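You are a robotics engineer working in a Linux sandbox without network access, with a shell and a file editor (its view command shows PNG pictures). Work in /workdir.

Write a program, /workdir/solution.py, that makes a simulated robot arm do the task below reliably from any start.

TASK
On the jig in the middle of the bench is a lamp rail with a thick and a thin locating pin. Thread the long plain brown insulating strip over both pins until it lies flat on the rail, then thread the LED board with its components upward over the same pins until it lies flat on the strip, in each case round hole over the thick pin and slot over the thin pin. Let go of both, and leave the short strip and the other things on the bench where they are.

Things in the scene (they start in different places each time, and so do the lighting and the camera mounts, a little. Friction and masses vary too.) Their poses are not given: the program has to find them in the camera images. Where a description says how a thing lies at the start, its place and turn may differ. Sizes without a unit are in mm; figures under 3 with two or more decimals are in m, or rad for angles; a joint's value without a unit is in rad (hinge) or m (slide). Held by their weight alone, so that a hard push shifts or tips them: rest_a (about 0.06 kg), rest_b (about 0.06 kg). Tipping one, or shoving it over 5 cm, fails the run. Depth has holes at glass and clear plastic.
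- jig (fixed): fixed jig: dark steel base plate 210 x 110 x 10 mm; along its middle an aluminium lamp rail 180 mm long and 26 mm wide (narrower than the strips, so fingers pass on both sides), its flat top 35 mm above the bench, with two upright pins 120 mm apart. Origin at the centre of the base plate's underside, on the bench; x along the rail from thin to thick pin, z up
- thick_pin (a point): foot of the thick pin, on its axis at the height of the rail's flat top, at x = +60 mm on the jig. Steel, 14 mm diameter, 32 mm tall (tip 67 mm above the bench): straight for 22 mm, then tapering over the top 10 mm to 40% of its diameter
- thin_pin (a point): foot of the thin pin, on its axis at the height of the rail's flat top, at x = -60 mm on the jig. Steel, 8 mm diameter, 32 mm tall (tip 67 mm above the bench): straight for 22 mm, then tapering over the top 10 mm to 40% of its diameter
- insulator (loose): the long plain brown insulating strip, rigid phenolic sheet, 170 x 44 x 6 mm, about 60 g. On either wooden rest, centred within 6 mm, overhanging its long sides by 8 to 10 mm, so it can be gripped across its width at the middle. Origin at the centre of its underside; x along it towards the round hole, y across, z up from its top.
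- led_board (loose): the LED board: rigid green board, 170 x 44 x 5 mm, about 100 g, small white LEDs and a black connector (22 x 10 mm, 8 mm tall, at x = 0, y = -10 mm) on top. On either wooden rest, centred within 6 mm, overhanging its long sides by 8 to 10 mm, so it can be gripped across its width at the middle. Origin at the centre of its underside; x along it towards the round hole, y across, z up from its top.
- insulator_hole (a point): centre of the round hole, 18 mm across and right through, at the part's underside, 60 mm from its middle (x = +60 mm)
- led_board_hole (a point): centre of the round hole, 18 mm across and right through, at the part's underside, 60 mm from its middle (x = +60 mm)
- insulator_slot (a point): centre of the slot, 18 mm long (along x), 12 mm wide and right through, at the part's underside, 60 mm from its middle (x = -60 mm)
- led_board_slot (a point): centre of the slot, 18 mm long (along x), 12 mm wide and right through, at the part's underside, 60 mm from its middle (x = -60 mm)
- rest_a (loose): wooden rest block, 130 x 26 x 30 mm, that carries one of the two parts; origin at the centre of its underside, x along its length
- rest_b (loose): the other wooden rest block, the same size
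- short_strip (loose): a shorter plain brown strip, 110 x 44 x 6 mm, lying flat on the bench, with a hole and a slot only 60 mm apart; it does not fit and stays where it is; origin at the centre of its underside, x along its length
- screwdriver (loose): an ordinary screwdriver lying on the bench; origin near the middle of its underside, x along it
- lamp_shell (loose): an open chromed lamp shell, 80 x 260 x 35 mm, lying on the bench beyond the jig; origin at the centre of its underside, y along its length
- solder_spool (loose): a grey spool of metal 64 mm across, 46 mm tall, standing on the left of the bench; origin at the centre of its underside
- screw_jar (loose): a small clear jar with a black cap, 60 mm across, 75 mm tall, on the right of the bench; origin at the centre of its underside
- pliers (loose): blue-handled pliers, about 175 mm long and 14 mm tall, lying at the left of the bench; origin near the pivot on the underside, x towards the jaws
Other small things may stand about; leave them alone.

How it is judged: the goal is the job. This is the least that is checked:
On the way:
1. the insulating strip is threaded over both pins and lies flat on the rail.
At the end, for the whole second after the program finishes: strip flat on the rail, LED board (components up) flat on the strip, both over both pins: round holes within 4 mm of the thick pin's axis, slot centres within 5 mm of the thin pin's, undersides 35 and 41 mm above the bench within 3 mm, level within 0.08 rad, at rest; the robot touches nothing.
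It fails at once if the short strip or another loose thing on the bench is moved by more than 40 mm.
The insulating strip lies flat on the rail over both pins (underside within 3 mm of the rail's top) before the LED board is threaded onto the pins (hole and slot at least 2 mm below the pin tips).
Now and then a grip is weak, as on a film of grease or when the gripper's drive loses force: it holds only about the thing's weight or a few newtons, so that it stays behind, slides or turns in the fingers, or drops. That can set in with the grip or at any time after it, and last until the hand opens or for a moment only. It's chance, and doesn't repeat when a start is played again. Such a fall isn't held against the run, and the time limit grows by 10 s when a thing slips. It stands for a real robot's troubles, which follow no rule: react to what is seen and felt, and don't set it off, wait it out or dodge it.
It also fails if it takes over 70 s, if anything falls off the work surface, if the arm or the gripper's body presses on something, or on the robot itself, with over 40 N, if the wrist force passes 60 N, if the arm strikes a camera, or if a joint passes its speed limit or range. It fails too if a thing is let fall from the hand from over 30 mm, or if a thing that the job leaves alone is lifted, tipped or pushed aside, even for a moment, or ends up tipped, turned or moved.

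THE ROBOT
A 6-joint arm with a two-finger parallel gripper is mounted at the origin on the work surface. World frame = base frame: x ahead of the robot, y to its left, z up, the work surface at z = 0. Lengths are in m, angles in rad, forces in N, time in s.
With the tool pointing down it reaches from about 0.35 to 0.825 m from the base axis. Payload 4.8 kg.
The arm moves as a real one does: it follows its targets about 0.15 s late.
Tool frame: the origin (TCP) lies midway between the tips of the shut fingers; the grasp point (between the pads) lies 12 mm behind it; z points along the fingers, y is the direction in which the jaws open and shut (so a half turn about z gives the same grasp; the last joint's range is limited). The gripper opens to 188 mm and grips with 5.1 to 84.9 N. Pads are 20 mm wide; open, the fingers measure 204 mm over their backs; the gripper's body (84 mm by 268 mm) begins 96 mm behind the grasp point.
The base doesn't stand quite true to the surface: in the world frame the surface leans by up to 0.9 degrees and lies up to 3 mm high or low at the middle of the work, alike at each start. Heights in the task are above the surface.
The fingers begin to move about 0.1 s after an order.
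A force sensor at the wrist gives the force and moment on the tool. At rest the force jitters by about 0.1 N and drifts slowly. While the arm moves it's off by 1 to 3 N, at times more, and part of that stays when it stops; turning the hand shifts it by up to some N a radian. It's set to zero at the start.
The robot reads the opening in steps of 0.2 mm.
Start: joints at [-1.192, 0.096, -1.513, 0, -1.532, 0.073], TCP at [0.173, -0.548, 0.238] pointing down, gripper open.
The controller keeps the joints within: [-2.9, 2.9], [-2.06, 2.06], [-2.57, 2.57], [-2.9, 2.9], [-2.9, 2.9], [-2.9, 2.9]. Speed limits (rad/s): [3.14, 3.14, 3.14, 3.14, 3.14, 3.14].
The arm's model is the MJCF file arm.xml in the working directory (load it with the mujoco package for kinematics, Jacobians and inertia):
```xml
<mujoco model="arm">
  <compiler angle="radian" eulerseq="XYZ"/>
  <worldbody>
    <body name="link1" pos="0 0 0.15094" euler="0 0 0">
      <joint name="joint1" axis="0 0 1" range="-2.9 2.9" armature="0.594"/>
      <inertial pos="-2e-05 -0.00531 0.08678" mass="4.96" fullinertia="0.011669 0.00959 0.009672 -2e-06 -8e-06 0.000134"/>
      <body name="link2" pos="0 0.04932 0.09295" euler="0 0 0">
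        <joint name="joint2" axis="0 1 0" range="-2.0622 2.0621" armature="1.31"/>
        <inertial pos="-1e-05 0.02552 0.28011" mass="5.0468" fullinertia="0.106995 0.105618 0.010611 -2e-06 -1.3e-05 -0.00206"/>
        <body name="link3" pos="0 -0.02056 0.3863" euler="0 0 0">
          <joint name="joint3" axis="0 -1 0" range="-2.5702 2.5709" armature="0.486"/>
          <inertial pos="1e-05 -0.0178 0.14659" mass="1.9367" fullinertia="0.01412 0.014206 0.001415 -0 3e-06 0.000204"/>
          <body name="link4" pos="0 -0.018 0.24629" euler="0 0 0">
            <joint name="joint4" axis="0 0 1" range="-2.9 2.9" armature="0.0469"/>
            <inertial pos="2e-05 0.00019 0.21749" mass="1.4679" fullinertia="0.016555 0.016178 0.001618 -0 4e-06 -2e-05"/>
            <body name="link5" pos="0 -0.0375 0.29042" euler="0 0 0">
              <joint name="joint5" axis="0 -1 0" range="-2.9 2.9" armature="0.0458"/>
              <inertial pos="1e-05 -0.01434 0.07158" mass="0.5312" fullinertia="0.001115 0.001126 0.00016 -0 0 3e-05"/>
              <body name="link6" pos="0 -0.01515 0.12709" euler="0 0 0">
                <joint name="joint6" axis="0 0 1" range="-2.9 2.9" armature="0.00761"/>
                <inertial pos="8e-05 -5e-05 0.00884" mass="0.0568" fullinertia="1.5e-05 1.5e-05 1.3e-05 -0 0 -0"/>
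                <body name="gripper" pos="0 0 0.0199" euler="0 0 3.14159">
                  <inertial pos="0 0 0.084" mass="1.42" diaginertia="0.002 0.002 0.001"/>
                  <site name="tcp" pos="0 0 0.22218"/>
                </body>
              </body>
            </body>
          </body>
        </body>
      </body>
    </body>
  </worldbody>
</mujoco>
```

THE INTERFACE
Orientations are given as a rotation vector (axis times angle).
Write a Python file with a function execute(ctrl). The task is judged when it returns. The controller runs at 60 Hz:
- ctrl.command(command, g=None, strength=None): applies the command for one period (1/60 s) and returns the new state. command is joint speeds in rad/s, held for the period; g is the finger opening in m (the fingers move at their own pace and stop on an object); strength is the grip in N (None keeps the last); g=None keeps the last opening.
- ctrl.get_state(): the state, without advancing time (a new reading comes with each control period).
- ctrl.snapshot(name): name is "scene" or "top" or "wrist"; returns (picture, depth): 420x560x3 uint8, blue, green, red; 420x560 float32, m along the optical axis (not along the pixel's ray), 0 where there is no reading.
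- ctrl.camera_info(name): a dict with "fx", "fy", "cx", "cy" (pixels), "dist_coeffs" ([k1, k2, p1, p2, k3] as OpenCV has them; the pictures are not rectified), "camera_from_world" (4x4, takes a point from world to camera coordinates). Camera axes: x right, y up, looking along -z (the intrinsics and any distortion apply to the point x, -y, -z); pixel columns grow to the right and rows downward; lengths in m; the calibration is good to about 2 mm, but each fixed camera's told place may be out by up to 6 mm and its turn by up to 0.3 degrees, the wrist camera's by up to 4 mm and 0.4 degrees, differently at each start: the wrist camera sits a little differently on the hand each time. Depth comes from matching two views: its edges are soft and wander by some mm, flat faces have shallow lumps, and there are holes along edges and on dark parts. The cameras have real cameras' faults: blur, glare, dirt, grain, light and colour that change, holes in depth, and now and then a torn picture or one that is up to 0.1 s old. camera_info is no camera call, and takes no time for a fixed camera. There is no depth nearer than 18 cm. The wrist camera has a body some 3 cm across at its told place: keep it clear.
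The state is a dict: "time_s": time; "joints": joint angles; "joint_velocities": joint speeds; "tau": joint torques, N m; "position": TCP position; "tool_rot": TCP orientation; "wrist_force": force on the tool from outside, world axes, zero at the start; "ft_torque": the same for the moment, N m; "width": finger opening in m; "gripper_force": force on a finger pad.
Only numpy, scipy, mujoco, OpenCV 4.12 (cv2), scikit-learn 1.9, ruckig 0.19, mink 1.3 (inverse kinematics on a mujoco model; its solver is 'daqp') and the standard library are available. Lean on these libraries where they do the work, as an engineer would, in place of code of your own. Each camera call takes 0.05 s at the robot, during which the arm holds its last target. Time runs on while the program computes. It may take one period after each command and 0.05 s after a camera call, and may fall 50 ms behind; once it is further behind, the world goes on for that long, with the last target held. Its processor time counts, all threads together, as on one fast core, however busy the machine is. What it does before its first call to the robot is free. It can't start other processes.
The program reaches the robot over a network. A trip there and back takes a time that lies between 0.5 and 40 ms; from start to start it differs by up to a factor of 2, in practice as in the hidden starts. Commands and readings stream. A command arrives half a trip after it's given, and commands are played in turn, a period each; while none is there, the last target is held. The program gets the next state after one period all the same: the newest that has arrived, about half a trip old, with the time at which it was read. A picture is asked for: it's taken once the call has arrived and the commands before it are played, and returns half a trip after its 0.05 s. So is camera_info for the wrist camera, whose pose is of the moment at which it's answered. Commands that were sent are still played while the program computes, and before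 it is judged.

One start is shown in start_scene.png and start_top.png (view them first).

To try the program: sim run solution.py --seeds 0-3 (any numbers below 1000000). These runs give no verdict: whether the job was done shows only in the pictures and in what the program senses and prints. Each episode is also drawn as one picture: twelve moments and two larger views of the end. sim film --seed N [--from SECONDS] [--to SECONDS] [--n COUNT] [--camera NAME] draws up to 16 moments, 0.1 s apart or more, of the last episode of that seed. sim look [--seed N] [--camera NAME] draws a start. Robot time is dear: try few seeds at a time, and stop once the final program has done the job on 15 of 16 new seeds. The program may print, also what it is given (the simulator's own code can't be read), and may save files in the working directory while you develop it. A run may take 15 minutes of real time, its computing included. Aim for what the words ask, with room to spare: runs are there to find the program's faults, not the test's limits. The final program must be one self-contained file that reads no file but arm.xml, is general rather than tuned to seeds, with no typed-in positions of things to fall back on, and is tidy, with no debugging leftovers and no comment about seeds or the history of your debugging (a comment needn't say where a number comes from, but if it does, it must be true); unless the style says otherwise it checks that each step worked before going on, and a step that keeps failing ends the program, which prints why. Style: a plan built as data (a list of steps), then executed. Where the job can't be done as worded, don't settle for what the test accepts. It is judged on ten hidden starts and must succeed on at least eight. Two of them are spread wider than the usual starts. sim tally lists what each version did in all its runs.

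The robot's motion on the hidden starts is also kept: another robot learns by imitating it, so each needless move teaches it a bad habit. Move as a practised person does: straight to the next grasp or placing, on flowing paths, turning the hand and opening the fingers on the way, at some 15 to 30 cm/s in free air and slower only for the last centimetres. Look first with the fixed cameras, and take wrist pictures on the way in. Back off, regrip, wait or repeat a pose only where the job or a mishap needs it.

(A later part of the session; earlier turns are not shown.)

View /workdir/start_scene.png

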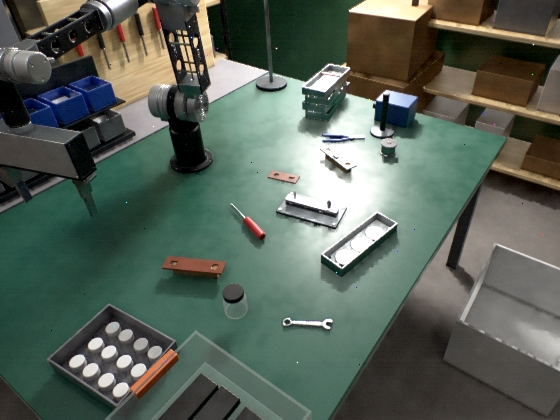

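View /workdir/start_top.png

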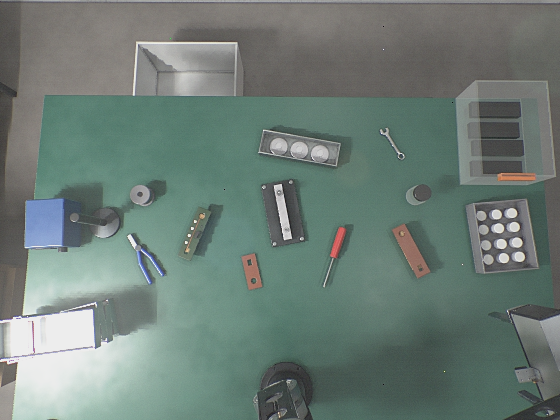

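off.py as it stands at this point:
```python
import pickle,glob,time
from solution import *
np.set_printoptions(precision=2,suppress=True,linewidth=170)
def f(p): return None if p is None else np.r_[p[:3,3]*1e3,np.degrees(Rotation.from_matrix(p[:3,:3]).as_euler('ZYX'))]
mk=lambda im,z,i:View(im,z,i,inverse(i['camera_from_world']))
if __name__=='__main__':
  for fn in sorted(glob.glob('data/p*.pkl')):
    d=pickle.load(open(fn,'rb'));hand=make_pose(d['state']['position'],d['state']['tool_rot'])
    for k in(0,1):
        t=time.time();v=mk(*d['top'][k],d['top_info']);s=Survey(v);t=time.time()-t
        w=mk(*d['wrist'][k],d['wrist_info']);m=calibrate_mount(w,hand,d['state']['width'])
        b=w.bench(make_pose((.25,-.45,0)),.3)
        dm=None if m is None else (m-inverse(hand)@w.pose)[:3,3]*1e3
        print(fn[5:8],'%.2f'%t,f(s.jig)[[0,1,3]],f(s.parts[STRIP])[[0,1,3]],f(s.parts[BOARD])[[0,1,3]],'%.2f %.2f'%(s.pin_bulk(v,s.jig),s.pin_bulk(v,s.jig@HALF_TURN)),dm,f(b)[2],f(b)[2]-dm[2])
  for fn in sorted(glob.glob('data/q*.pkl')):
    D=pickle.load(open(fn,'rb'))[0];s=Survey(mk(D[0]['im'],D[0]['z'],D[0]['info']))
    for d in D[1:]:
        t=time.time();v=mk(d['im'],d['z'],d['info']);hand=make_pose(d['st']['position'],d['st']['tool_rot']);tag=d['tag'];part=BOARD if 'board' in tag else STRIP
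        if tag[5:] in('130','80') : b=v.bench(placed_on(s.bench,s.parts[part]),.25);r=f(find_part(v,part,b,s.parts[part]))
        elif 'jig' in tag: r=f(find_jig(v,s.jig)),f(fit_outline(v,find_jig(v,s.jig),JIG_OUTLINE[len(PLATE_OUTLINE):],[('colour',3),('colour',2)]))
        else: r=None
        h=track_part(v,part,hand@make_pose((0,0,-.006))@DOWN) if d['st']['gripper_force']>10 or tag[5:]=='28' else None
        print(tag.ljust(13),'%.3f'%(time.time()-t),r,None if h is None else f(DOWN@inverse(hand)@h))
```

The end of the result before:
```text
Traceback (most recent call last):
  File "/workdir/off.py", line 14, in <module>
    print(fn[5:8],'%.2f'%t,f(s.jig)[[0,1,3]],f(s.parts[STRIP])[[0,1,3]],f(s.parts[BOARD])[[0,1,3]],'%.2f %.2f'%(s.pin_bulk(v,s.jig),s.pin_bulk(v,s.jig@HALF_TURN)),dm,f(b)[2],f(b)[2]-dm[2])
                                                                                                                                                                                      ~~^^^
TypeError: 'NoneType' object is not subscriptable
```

```bash
cd /workdir; sed -i 's/f(b)\[2\]-dm\[2\])/None if dm is None else f(b)[2]-dm[2])/' off.py; python off.py
```

```text
p0_ 0.22 [459.75 137.06  30.75] [ 448.31 -227.21  -19.38] [582.39 274.53 -10.97] 0.65 0.24 None 4.707716105906081 None
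p0_ 0.14 [459.47 137.39  30.6 ] [ 448.33 -227.3   -19.37] [580.48 274.88 -11.41] 0.75 0.27 None 4.745681081453124 None
p1_ 0.14 [588.71 -13.95   5.45] [ 495.41 -217.1   -32.49] [495.98 249.29   2.35] 0.58 0.23 None 3.568399294637351 None
p1_ 0.13 [588.72 -14.08   5.35] [ 495.43 -217.09  -32.51] [496.09 249.49   2.21] 0.52 0.26 None 3.5020089182749077 None
p2_ 0.14 [558.36 -93.03 -33.53] [ 482.8  -336.02    7.76] [628.09 238.82 -69.37] 0.62 0.34 None 3.3883255373312897 None
p2_ 0.13 [558.35 -93.02 -33.49] [ 482.82 -335.98    7.76] [628.09 239.17 -69.47] 0.56 0.27 None 3.3444730253128196 None
p3_ 0.13 [474.5  -98.69 -28.38] [ 583.29 -298.58  -11.83] [559.69 355.7  -28.81] 0.70 0.31 None 2.3669988813287626 None
p3_ 0.13 [474.66 -98.66 -28.36] [ 582.87 -298.57  -11.73] [558.37 357.14 -29.34] 0.63 0.26 None 2.3410742169245617 None
p4_ 0.13 [649.19  72.43 -15.01] [449.89 378.96 -30.72] [ 577.72 -236.52  -27.8 ] 0.61 0.39 None 1.9289849030712116 None
p4_ 0.13 [649.18  72.46 -15.01] [449.86 378.75 -30.71] [ 578.9  -237.27  -27.87] 0.65 0.40 None 1.8371507832179526 None
p5_ 0.13 [585.91   4.74 -29.25] [ 566.39 -196.93  -28.58] [505.99 238.13  18.  ] 0.61 0.41 None 1.736302147239379 None
p5_ 0.13 [585.9    4.62 -29.32] [ 566.36 -196.92  -28.58] [505.57 237.95  18.06] 0.80 0.50 None 1.7381925304517365 None
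start         0.004 None None
board130      0.012 [621.   242.49  29.29 -69.67  -0.7    0.23] None
board80       0.013 [621.23 241.88  29.54 -69.64  -0.68   0.29] None
board28       0.007 None [-3.71 -6.37 -1.8  -0.67 -0.51 -0.1 ]
boardgrip     0.002 None None
boardlift     0.002 None None
boardjigside  0.012 (array([550.7 , -93.97,  -1.22, -31.83,  -0.38,  -0.33]), array([552.54, -94.28,  -1.21, -33.4 ,  -0.39,  -0.32])) None
boardjig110   0.012 (array([552.59, -93.65,  -0.86, -32.62,  -0.41,  -0.29]), array([553.1 , -94.01,  -0.86, -33.41,  -0.42,  -0.29])) None
boardjig82    0.012 (array([551.95, -93.34,  -0.75, -32.85,  -0.39,  -0.3 ]), array([553.27, -94.29,  -0.74, -33.5 ,  -0.4 ,  -0.3 ])) None
strip130      0.012 [ 477.41 -338.78   37.99    7.63    0.15   -0.28] None
strip80       0.012 [ 477.71 -338.99   38.25    7.61    0.03   -0.54] None
strip28       0.007 None [-5.93 -0.32  6.89 -1.52  0.19 -0.1 ]
stripgrip     0.007 None [-6.05 -0.34  7.05 -1.3   0.11 -0.11]
striplift     0.007 None [-5.88 -0.25  6.99 -1.45  0.16 -0.01]
stripjigside  0.016 (array([552.29, -90.61,  -1.35, -33.55,  -0.4 ,  -0.29]), array([552.47, -92.94,  -1.33, -33.29,  -0.4 ,  -0.29])) [-5.88 -1.29  7.   -0.57  0.04 -0.24]
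stripjig110   0.015 (array([552.33, -92.75,  -0.91, -33.16,  -0.41,  -0.29]), None) [-5.91 -0.26  7.05 -1.32  0.09 -0.38]
stripjig82    0.015 (array([552.29, -93.4 ,  -0.82, -33.05,  -0.41,  -0.29]), None) [-5.69 -0.41  6.99 -1.33  0.01 -0.24]
jig130        0.012 (array([553.4 , -93.35,  -1.01, -34.1 ,  -0.41,  -0.32]), array([552.94, -94.96,  -1.  , -33.52,  -0.41,  -0.32])) None
jig85         0.011 (array([553.04, -92.87,  -0.73, -33.56,  -0.37,  -0.3 ]), array([553.16, -94.02,  -0.72, -33.6 ,  -0.37,  -0.3 ])) None
start         0.002 None None
board130      0.012 [588.86 272.79  30.17 -11.44  -0.15   0.03] None
board80       0.012 [590.1  272.13  29.99 -11.33  -0.18  -0.45] None
board28       0.007 None [ 4.75  0.39 -1.66  0.46  0.11  0.07]
boardgrip     0.002 None None
boardlift     0.002 None None
boardjigside  0.012 (array([460.97, 130.37,  -3.27,  30.14,   0.48,  -0.75]), array([462.11, 132.84,  -3.31,  30.55,   0.48,  -0.75])) None
boardjig110   0.012 (array([462.51, 131.49,  -3.14,  31.34,   0.47,  -0.72]), array([462.85, 133.  ,  -3.16,  30.33,   0.46,  -0.72])) None
boardjig82    0.012 (array([462.02, 131.07,  -3.21,  31.34,   0.48,  -0.73]), array([462.7 , 132.9 ,  -3.24,  30.31,   0.47,  -0.74])) None
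strip130      0.012 [ 454.3  -232.4    37.82  -19.7    -0.22   -0.68] None
strip80       0.011 [ 454.77 -232.56   37.8   -19.65   -0.26   -0.35] None
strip28       0.007 None [ 5.72 -0.2   6.16  1.13 -0.16 -0.48]
stripgrip     0.007 None [ 7.54  3.34  6.27  0.12 -0.13 -0.52]
striplift     0.007 None None
stripjigside  0.017 (array([460.38, 130.9 ,  -3.19,  30.13,   0.47,  -0.75]), array([462.37, 133.09,  -3.22,  30.56,   0.48,  -0.75])) [ 6.18  3.31  6.23 -0.01 -0.1  -0.19]
stripjig110   0.016 (array([460.42, 129.98,  -3.18,  31.22,   0.47,  -0.71]), None) [ 5.75  3.44  6.23 -0.04 -0.08 -0.27]
stripjig82    0.016 (array([460.67, 130.31,  -3.19,  30.99,   0.47,  -0.73]), None) [ 5.43  3.42  6.19 -0.02 -0.   -0.08]
jig130        0.012 (array([462.17, 132.68,  -3.12,  30.75,   0.47,  -0.72]), array([462.89, 132.95,  -3.13,  30.53,   0.46,  -0.72])) None
jig85         0.012 (array([461.35, 132.17,  -3.18,  30.51,   0.5 ,  -0.73]), array([462.83, 132.78,  -3.2 ,  30.49,   0.5 ,  -0.73])) None
```

```bash
cd /workdir; cat > ov.py <<'E'
from off import *
def overlay(v,items,box=(215,100,385,280),S=5,reach=3,cue='colour'):
    x0,y0,x1,y1=box;im=cv2.resize(v.picture[y0:y1,x0:x1],None,fx=S,fy=S,interpolation=cv2.INTER_CUBIC)
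    for pose,ol in items:
        if pose is None: continue
        e=find_edges(v,pose,ol,reach,cue);px=v.project(apply(pose,e.points))
        for p,a,o,s in zip(px,e.across,e.offsets,e.seen):
            cv2.circle(im,tuple(((p-[x0,y0]+.5)*S).astype(int)),1,(255,0,0) if s else (0,255,255),-1)
            if s:cv2.circle(im,tuple(((p+a*o-[x0,y0]+.5)*S).astype(int)),1,(0,0,255),-1)
    return im
if __name__=='__main__':
  rows=[]
  for fn in sorted(glob.glob('data/q*.pkl')):
    D=pickle.load(open(fn,'rb'))[0];s=Survey(mk(D[0]['im'],D[0]['z'],D[0]['info']));r=[]
    for k in(-3,-1):
        d=D[k];v=mk(d['im'],d['z'],d['info']);j=find_jig(v,s.jig)
        if k==-1:j=fit_outline(v,j,JIG_OUTLINE[len(PLATE_OUTLINE):],[('colour',3),('colour',2)])
        r.append(overlay(v,[(j,JIG_OUTLINE)]))
    rows.append(np.hstack(r))
  cv2.imwrite('pics/a.png',np.vstack(rows))
E
python ov.py
```

View /workdir/pics/a.png

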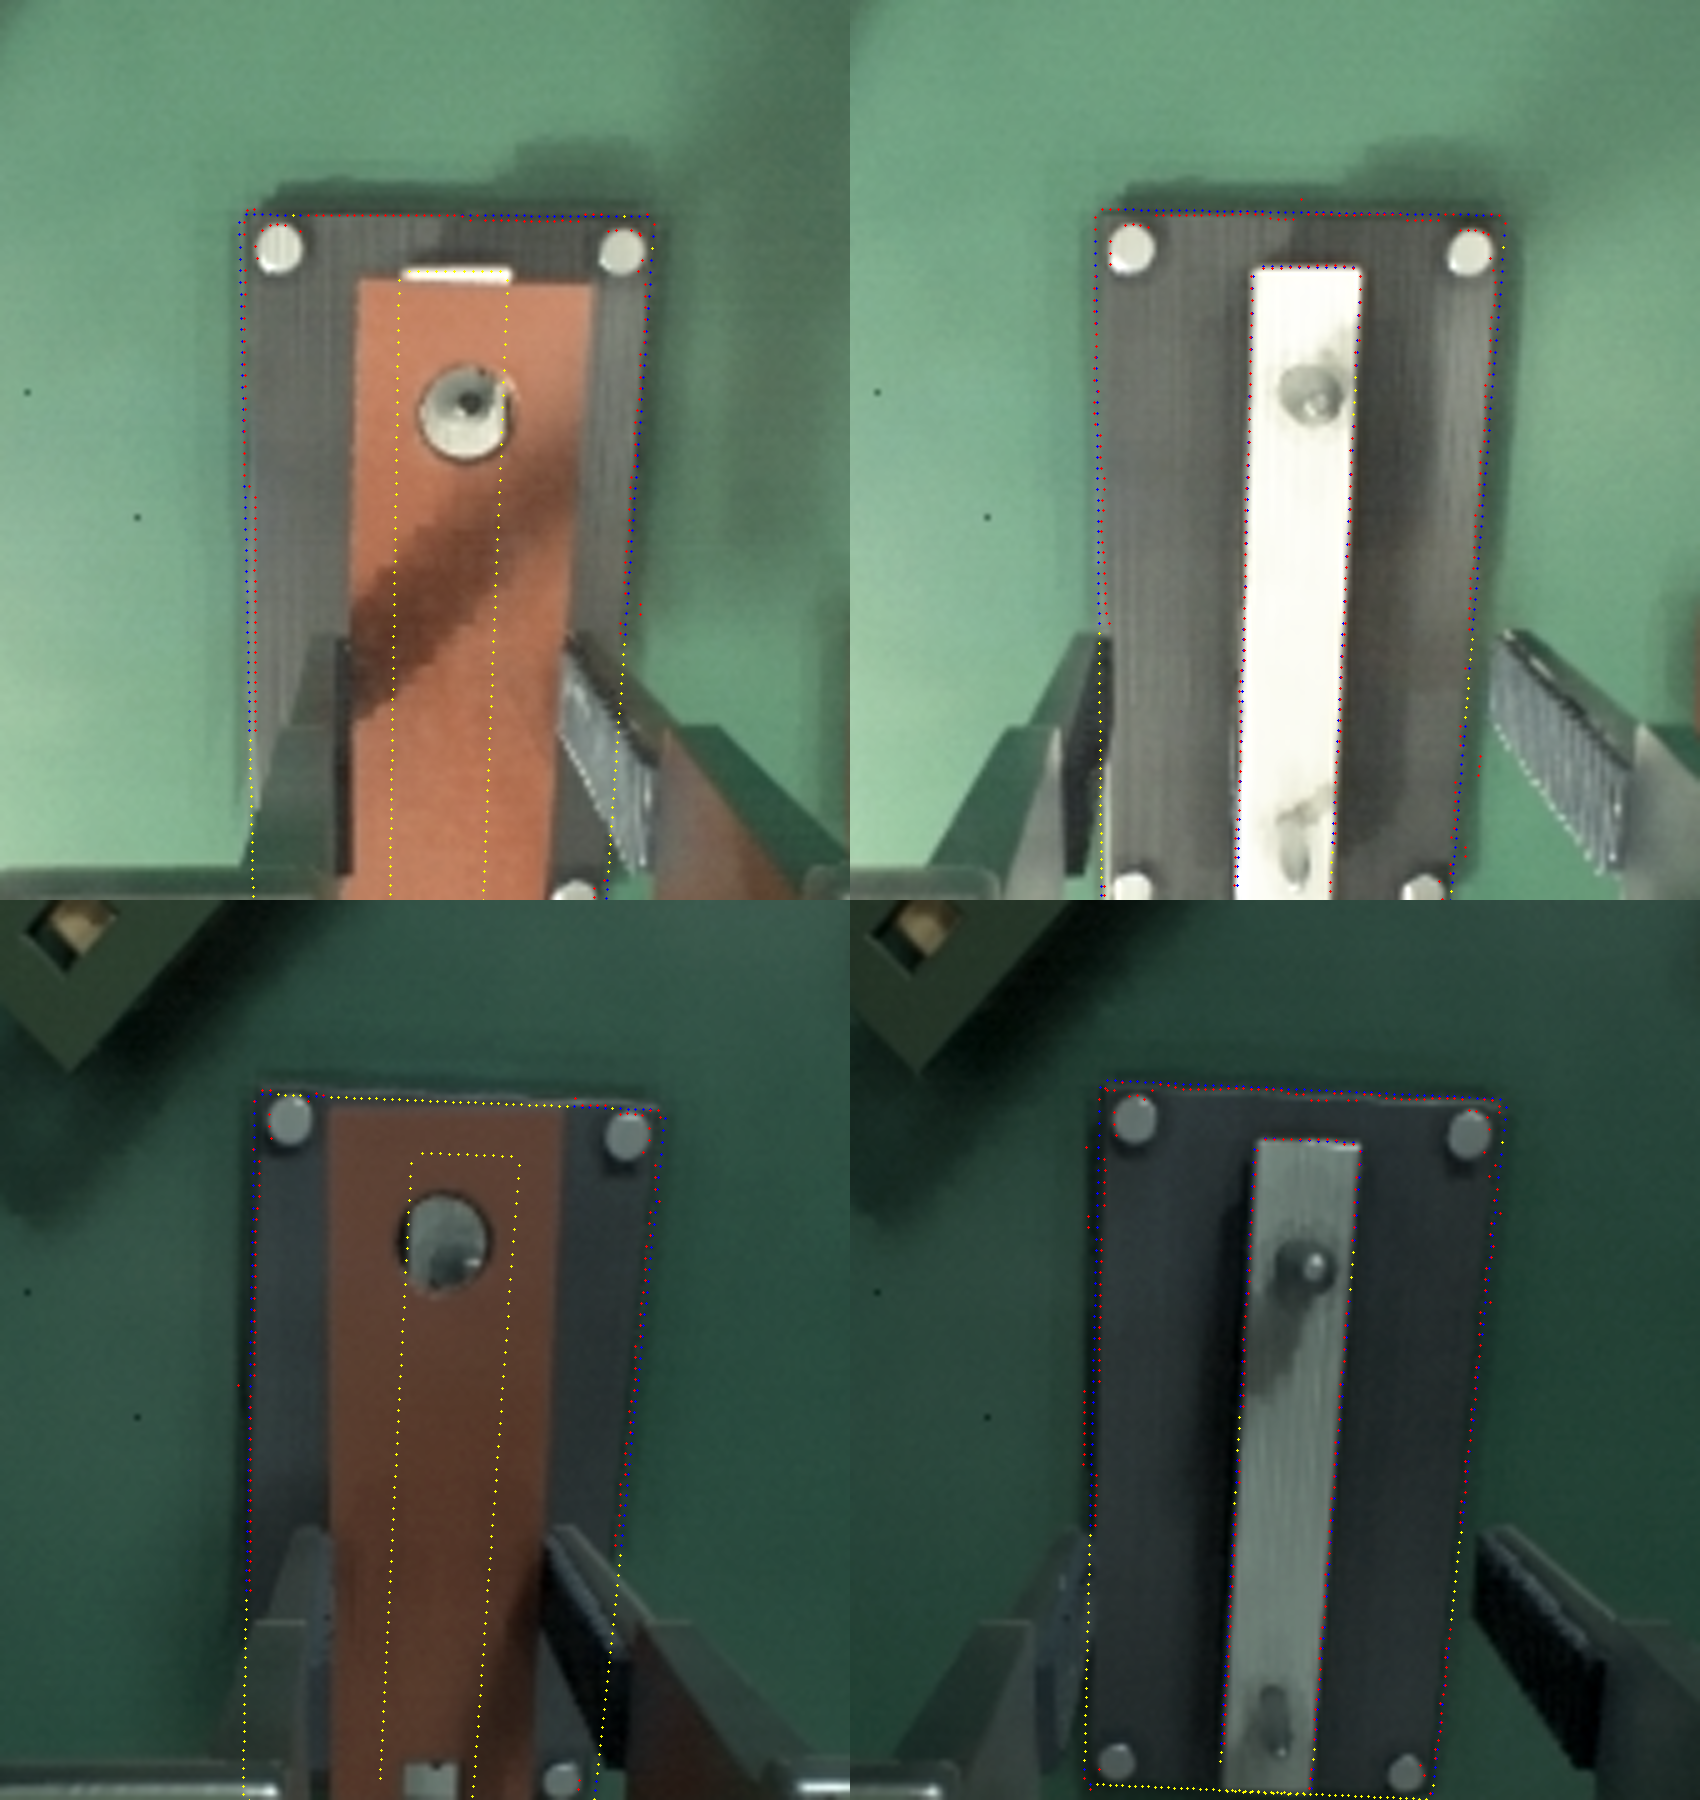

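```bash
cd /workdir; cat > scr.py <<'E'
from off import *
from scipy.optimize import least_squares
def circ(x,y,z,r):
    a=np.linspace(0,2*np.pi,20,endpoint=False);c,s,o=np.cos(a),np.sin(a),0*a
    return np.c_[x+r*c,y+r*s,o+z,-s,c,o,c,s,o,o]
for fn in sorted(glob.glob('data/q*.pkl')):
    D=pickle.load(open(fn,'rb'))[0];s=Survey(mk(D[0]['im'],D[0]['z'],D[0]['info']))
    for d in D:
        if 'jig' not in d['tag']:continue
        v=mk(d['im'],d['z'],d['info']);j0=find_jig(v,s.jig)
        jd=fit_outline(v,j0,PLATE_OUTLINE,[('depth',4),('depth',4)])
        j=fit_outline(v,j0,JIG_OUTLINE[len(PLATE_OUTLINE):],[('colour',3),('colour',2)])
        print(d['tag'],'depth',f(jd)[[0,1,3]],'rail',None if j is None else f(j)[[0,1,3]])
        if j is None: continue
        c=v.cloud(j,1)
        for sx in(1,-1):
          for sy in(1,-1):
            m=np.hypot(c[:,0]-.095*sx,c[:,1]-.045*sy)<.003
            if m.sum()<5:continue
            p=np.array([.095*sx,.045*sy,.005])
            for it in range(4):
                ol=circ(p[0],p[1],.013,p[2]);e=find_edges(v,j,ol,2,'silhouette')
                sc=v.project(apply(j,e.points+1e-3*ol[:,6:9]))-v.project(apply(j,e.points));sc=np.sum(sc*e.across,1)*1e3
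                p+=robust_solve(np.c_[ol[:,6:8],np.ones(20)],e.offsets/sc,[.001,.001])[0]
            print('     ',p*1e3,'z %.1f'%(1e3*np.median(c[m,2])))
E
python scr.py
```

```text
boardjigside depth [552.3  -93.63 -33.39] rail [552.54 -94.28 -33.4 ]
      [94.95 45.22  5.95] z 13.5
      [ 94.92 -45.43   5.7 ] z 14.1
      [-96.13  45.63   5.89] z 13.3
boardjig110 depth [552.96 -93.8  -33.31] rail [553.1  -94.01 -33.41]
      [94.89 45.22  6.12] z 14.1
      [ 95.   -45.43   5.73] z 14.3
      [-96.23  45.78   6.07] z 13.8
      [-96.23 -44.54   6.05] z 14.2
boardjig82 depth [552.52 -93.86 -33.43] rail [553.27 -94.29 -33.5 ]
      [94.63 45.2   6.  ] z 13.6
      [ 94.66 -45.1    5.84] z 13.8
      [-96.82 -44.98   6.46] z 13.9
stripjigside depth [552.94 -92.15 -33.76] rail [552.47 -92.94 -33.29]
      [95.49 45.06  5.88] z 14.1
      [ 95.36 -45.49   5.76] z 14.0
stripjig110 depth [552.86 -93.48 -33.65] rail None
stripjig82 depth [552.58 -93.76 -33.73] rail None
jig130 depth [552.7  -94.35 -33.64] rail [552.94 -94.96 -33.52]
      [94.86 45.13  6.31] z 13.3
      [ 94.65 -45.26   6.13] z 13.8
      [-96.13  45.58   6.15] z 13.7
      [-96.02 -44.63   6.27] z 13.5
jig85 depth [552.57 -93.67 -33.83] rail [553.16 -94.02 -33.6 ]
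      [94.78 45.24  6.03] z 13.9
      [ 95.06 -45.21   5.73] z 14.4
      [-96.18  45.06   5.77] z 13.4
      [-96.03 -45.41   6.2 ] z 13.9
boardjigside depth [461.51 132.58  30.62] rail [462.11 132.84  30.55]
      [95.11 44.58  5.84] z 13.8
      [ 95.11 -45.45   5.76] z 13.5
      [-95.06  44.39   5.7 ] z 14.1
boardjig110 depth [461.83 132.21  30.98] rail [462.85 133.    30.33]
      [94.69 45.24  5.88] z 14.0
      [ 95.17 -44.79   5.73] z 13.5
      [-95.58 -44.88   4.88] z 17.3
boardjig82 depth [462.13 132.04  30.85] rail [462.7  132.9   30.31]
      [94.89 45.23  5.92] z 14.4
      [ 95.28 -44.81   5.76] z 14.1
      [-95.23 -45.72   5.44] z 14.6
stripjigside depth [461.1  133.32  30.56] rail [462.37 133.09  30.56]
      [ 94.92 -45.56   5.7 ] z 13.6
stripjig110 depth [462.25 132.51  31.02] rail None
stripjig82 depth [462.12 132.53  30.33] rail None
jig130 depth [462.12 132.69  30.49] rail [462.89 132.95  30.53]
      [94.85 44.93  5.79] z 14.3
      [ 94.97 -45.03   5.76] z 14.1
      [-95.48  44.67   5.73] z 14.1
      [-95.24 -45.23   5.54] z 14.3
jig85 depth [461.77 132.77  30.37] rail [462.83 132.78  30.49]
      [95.03 45.08  5.85] z 14.2
      [ 95.19 -45.03   5.78] z 14.0
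      [-95.25  44.7    5.75] z 13.4
      [-94.84 -45.33   5.57] z 13.8
```

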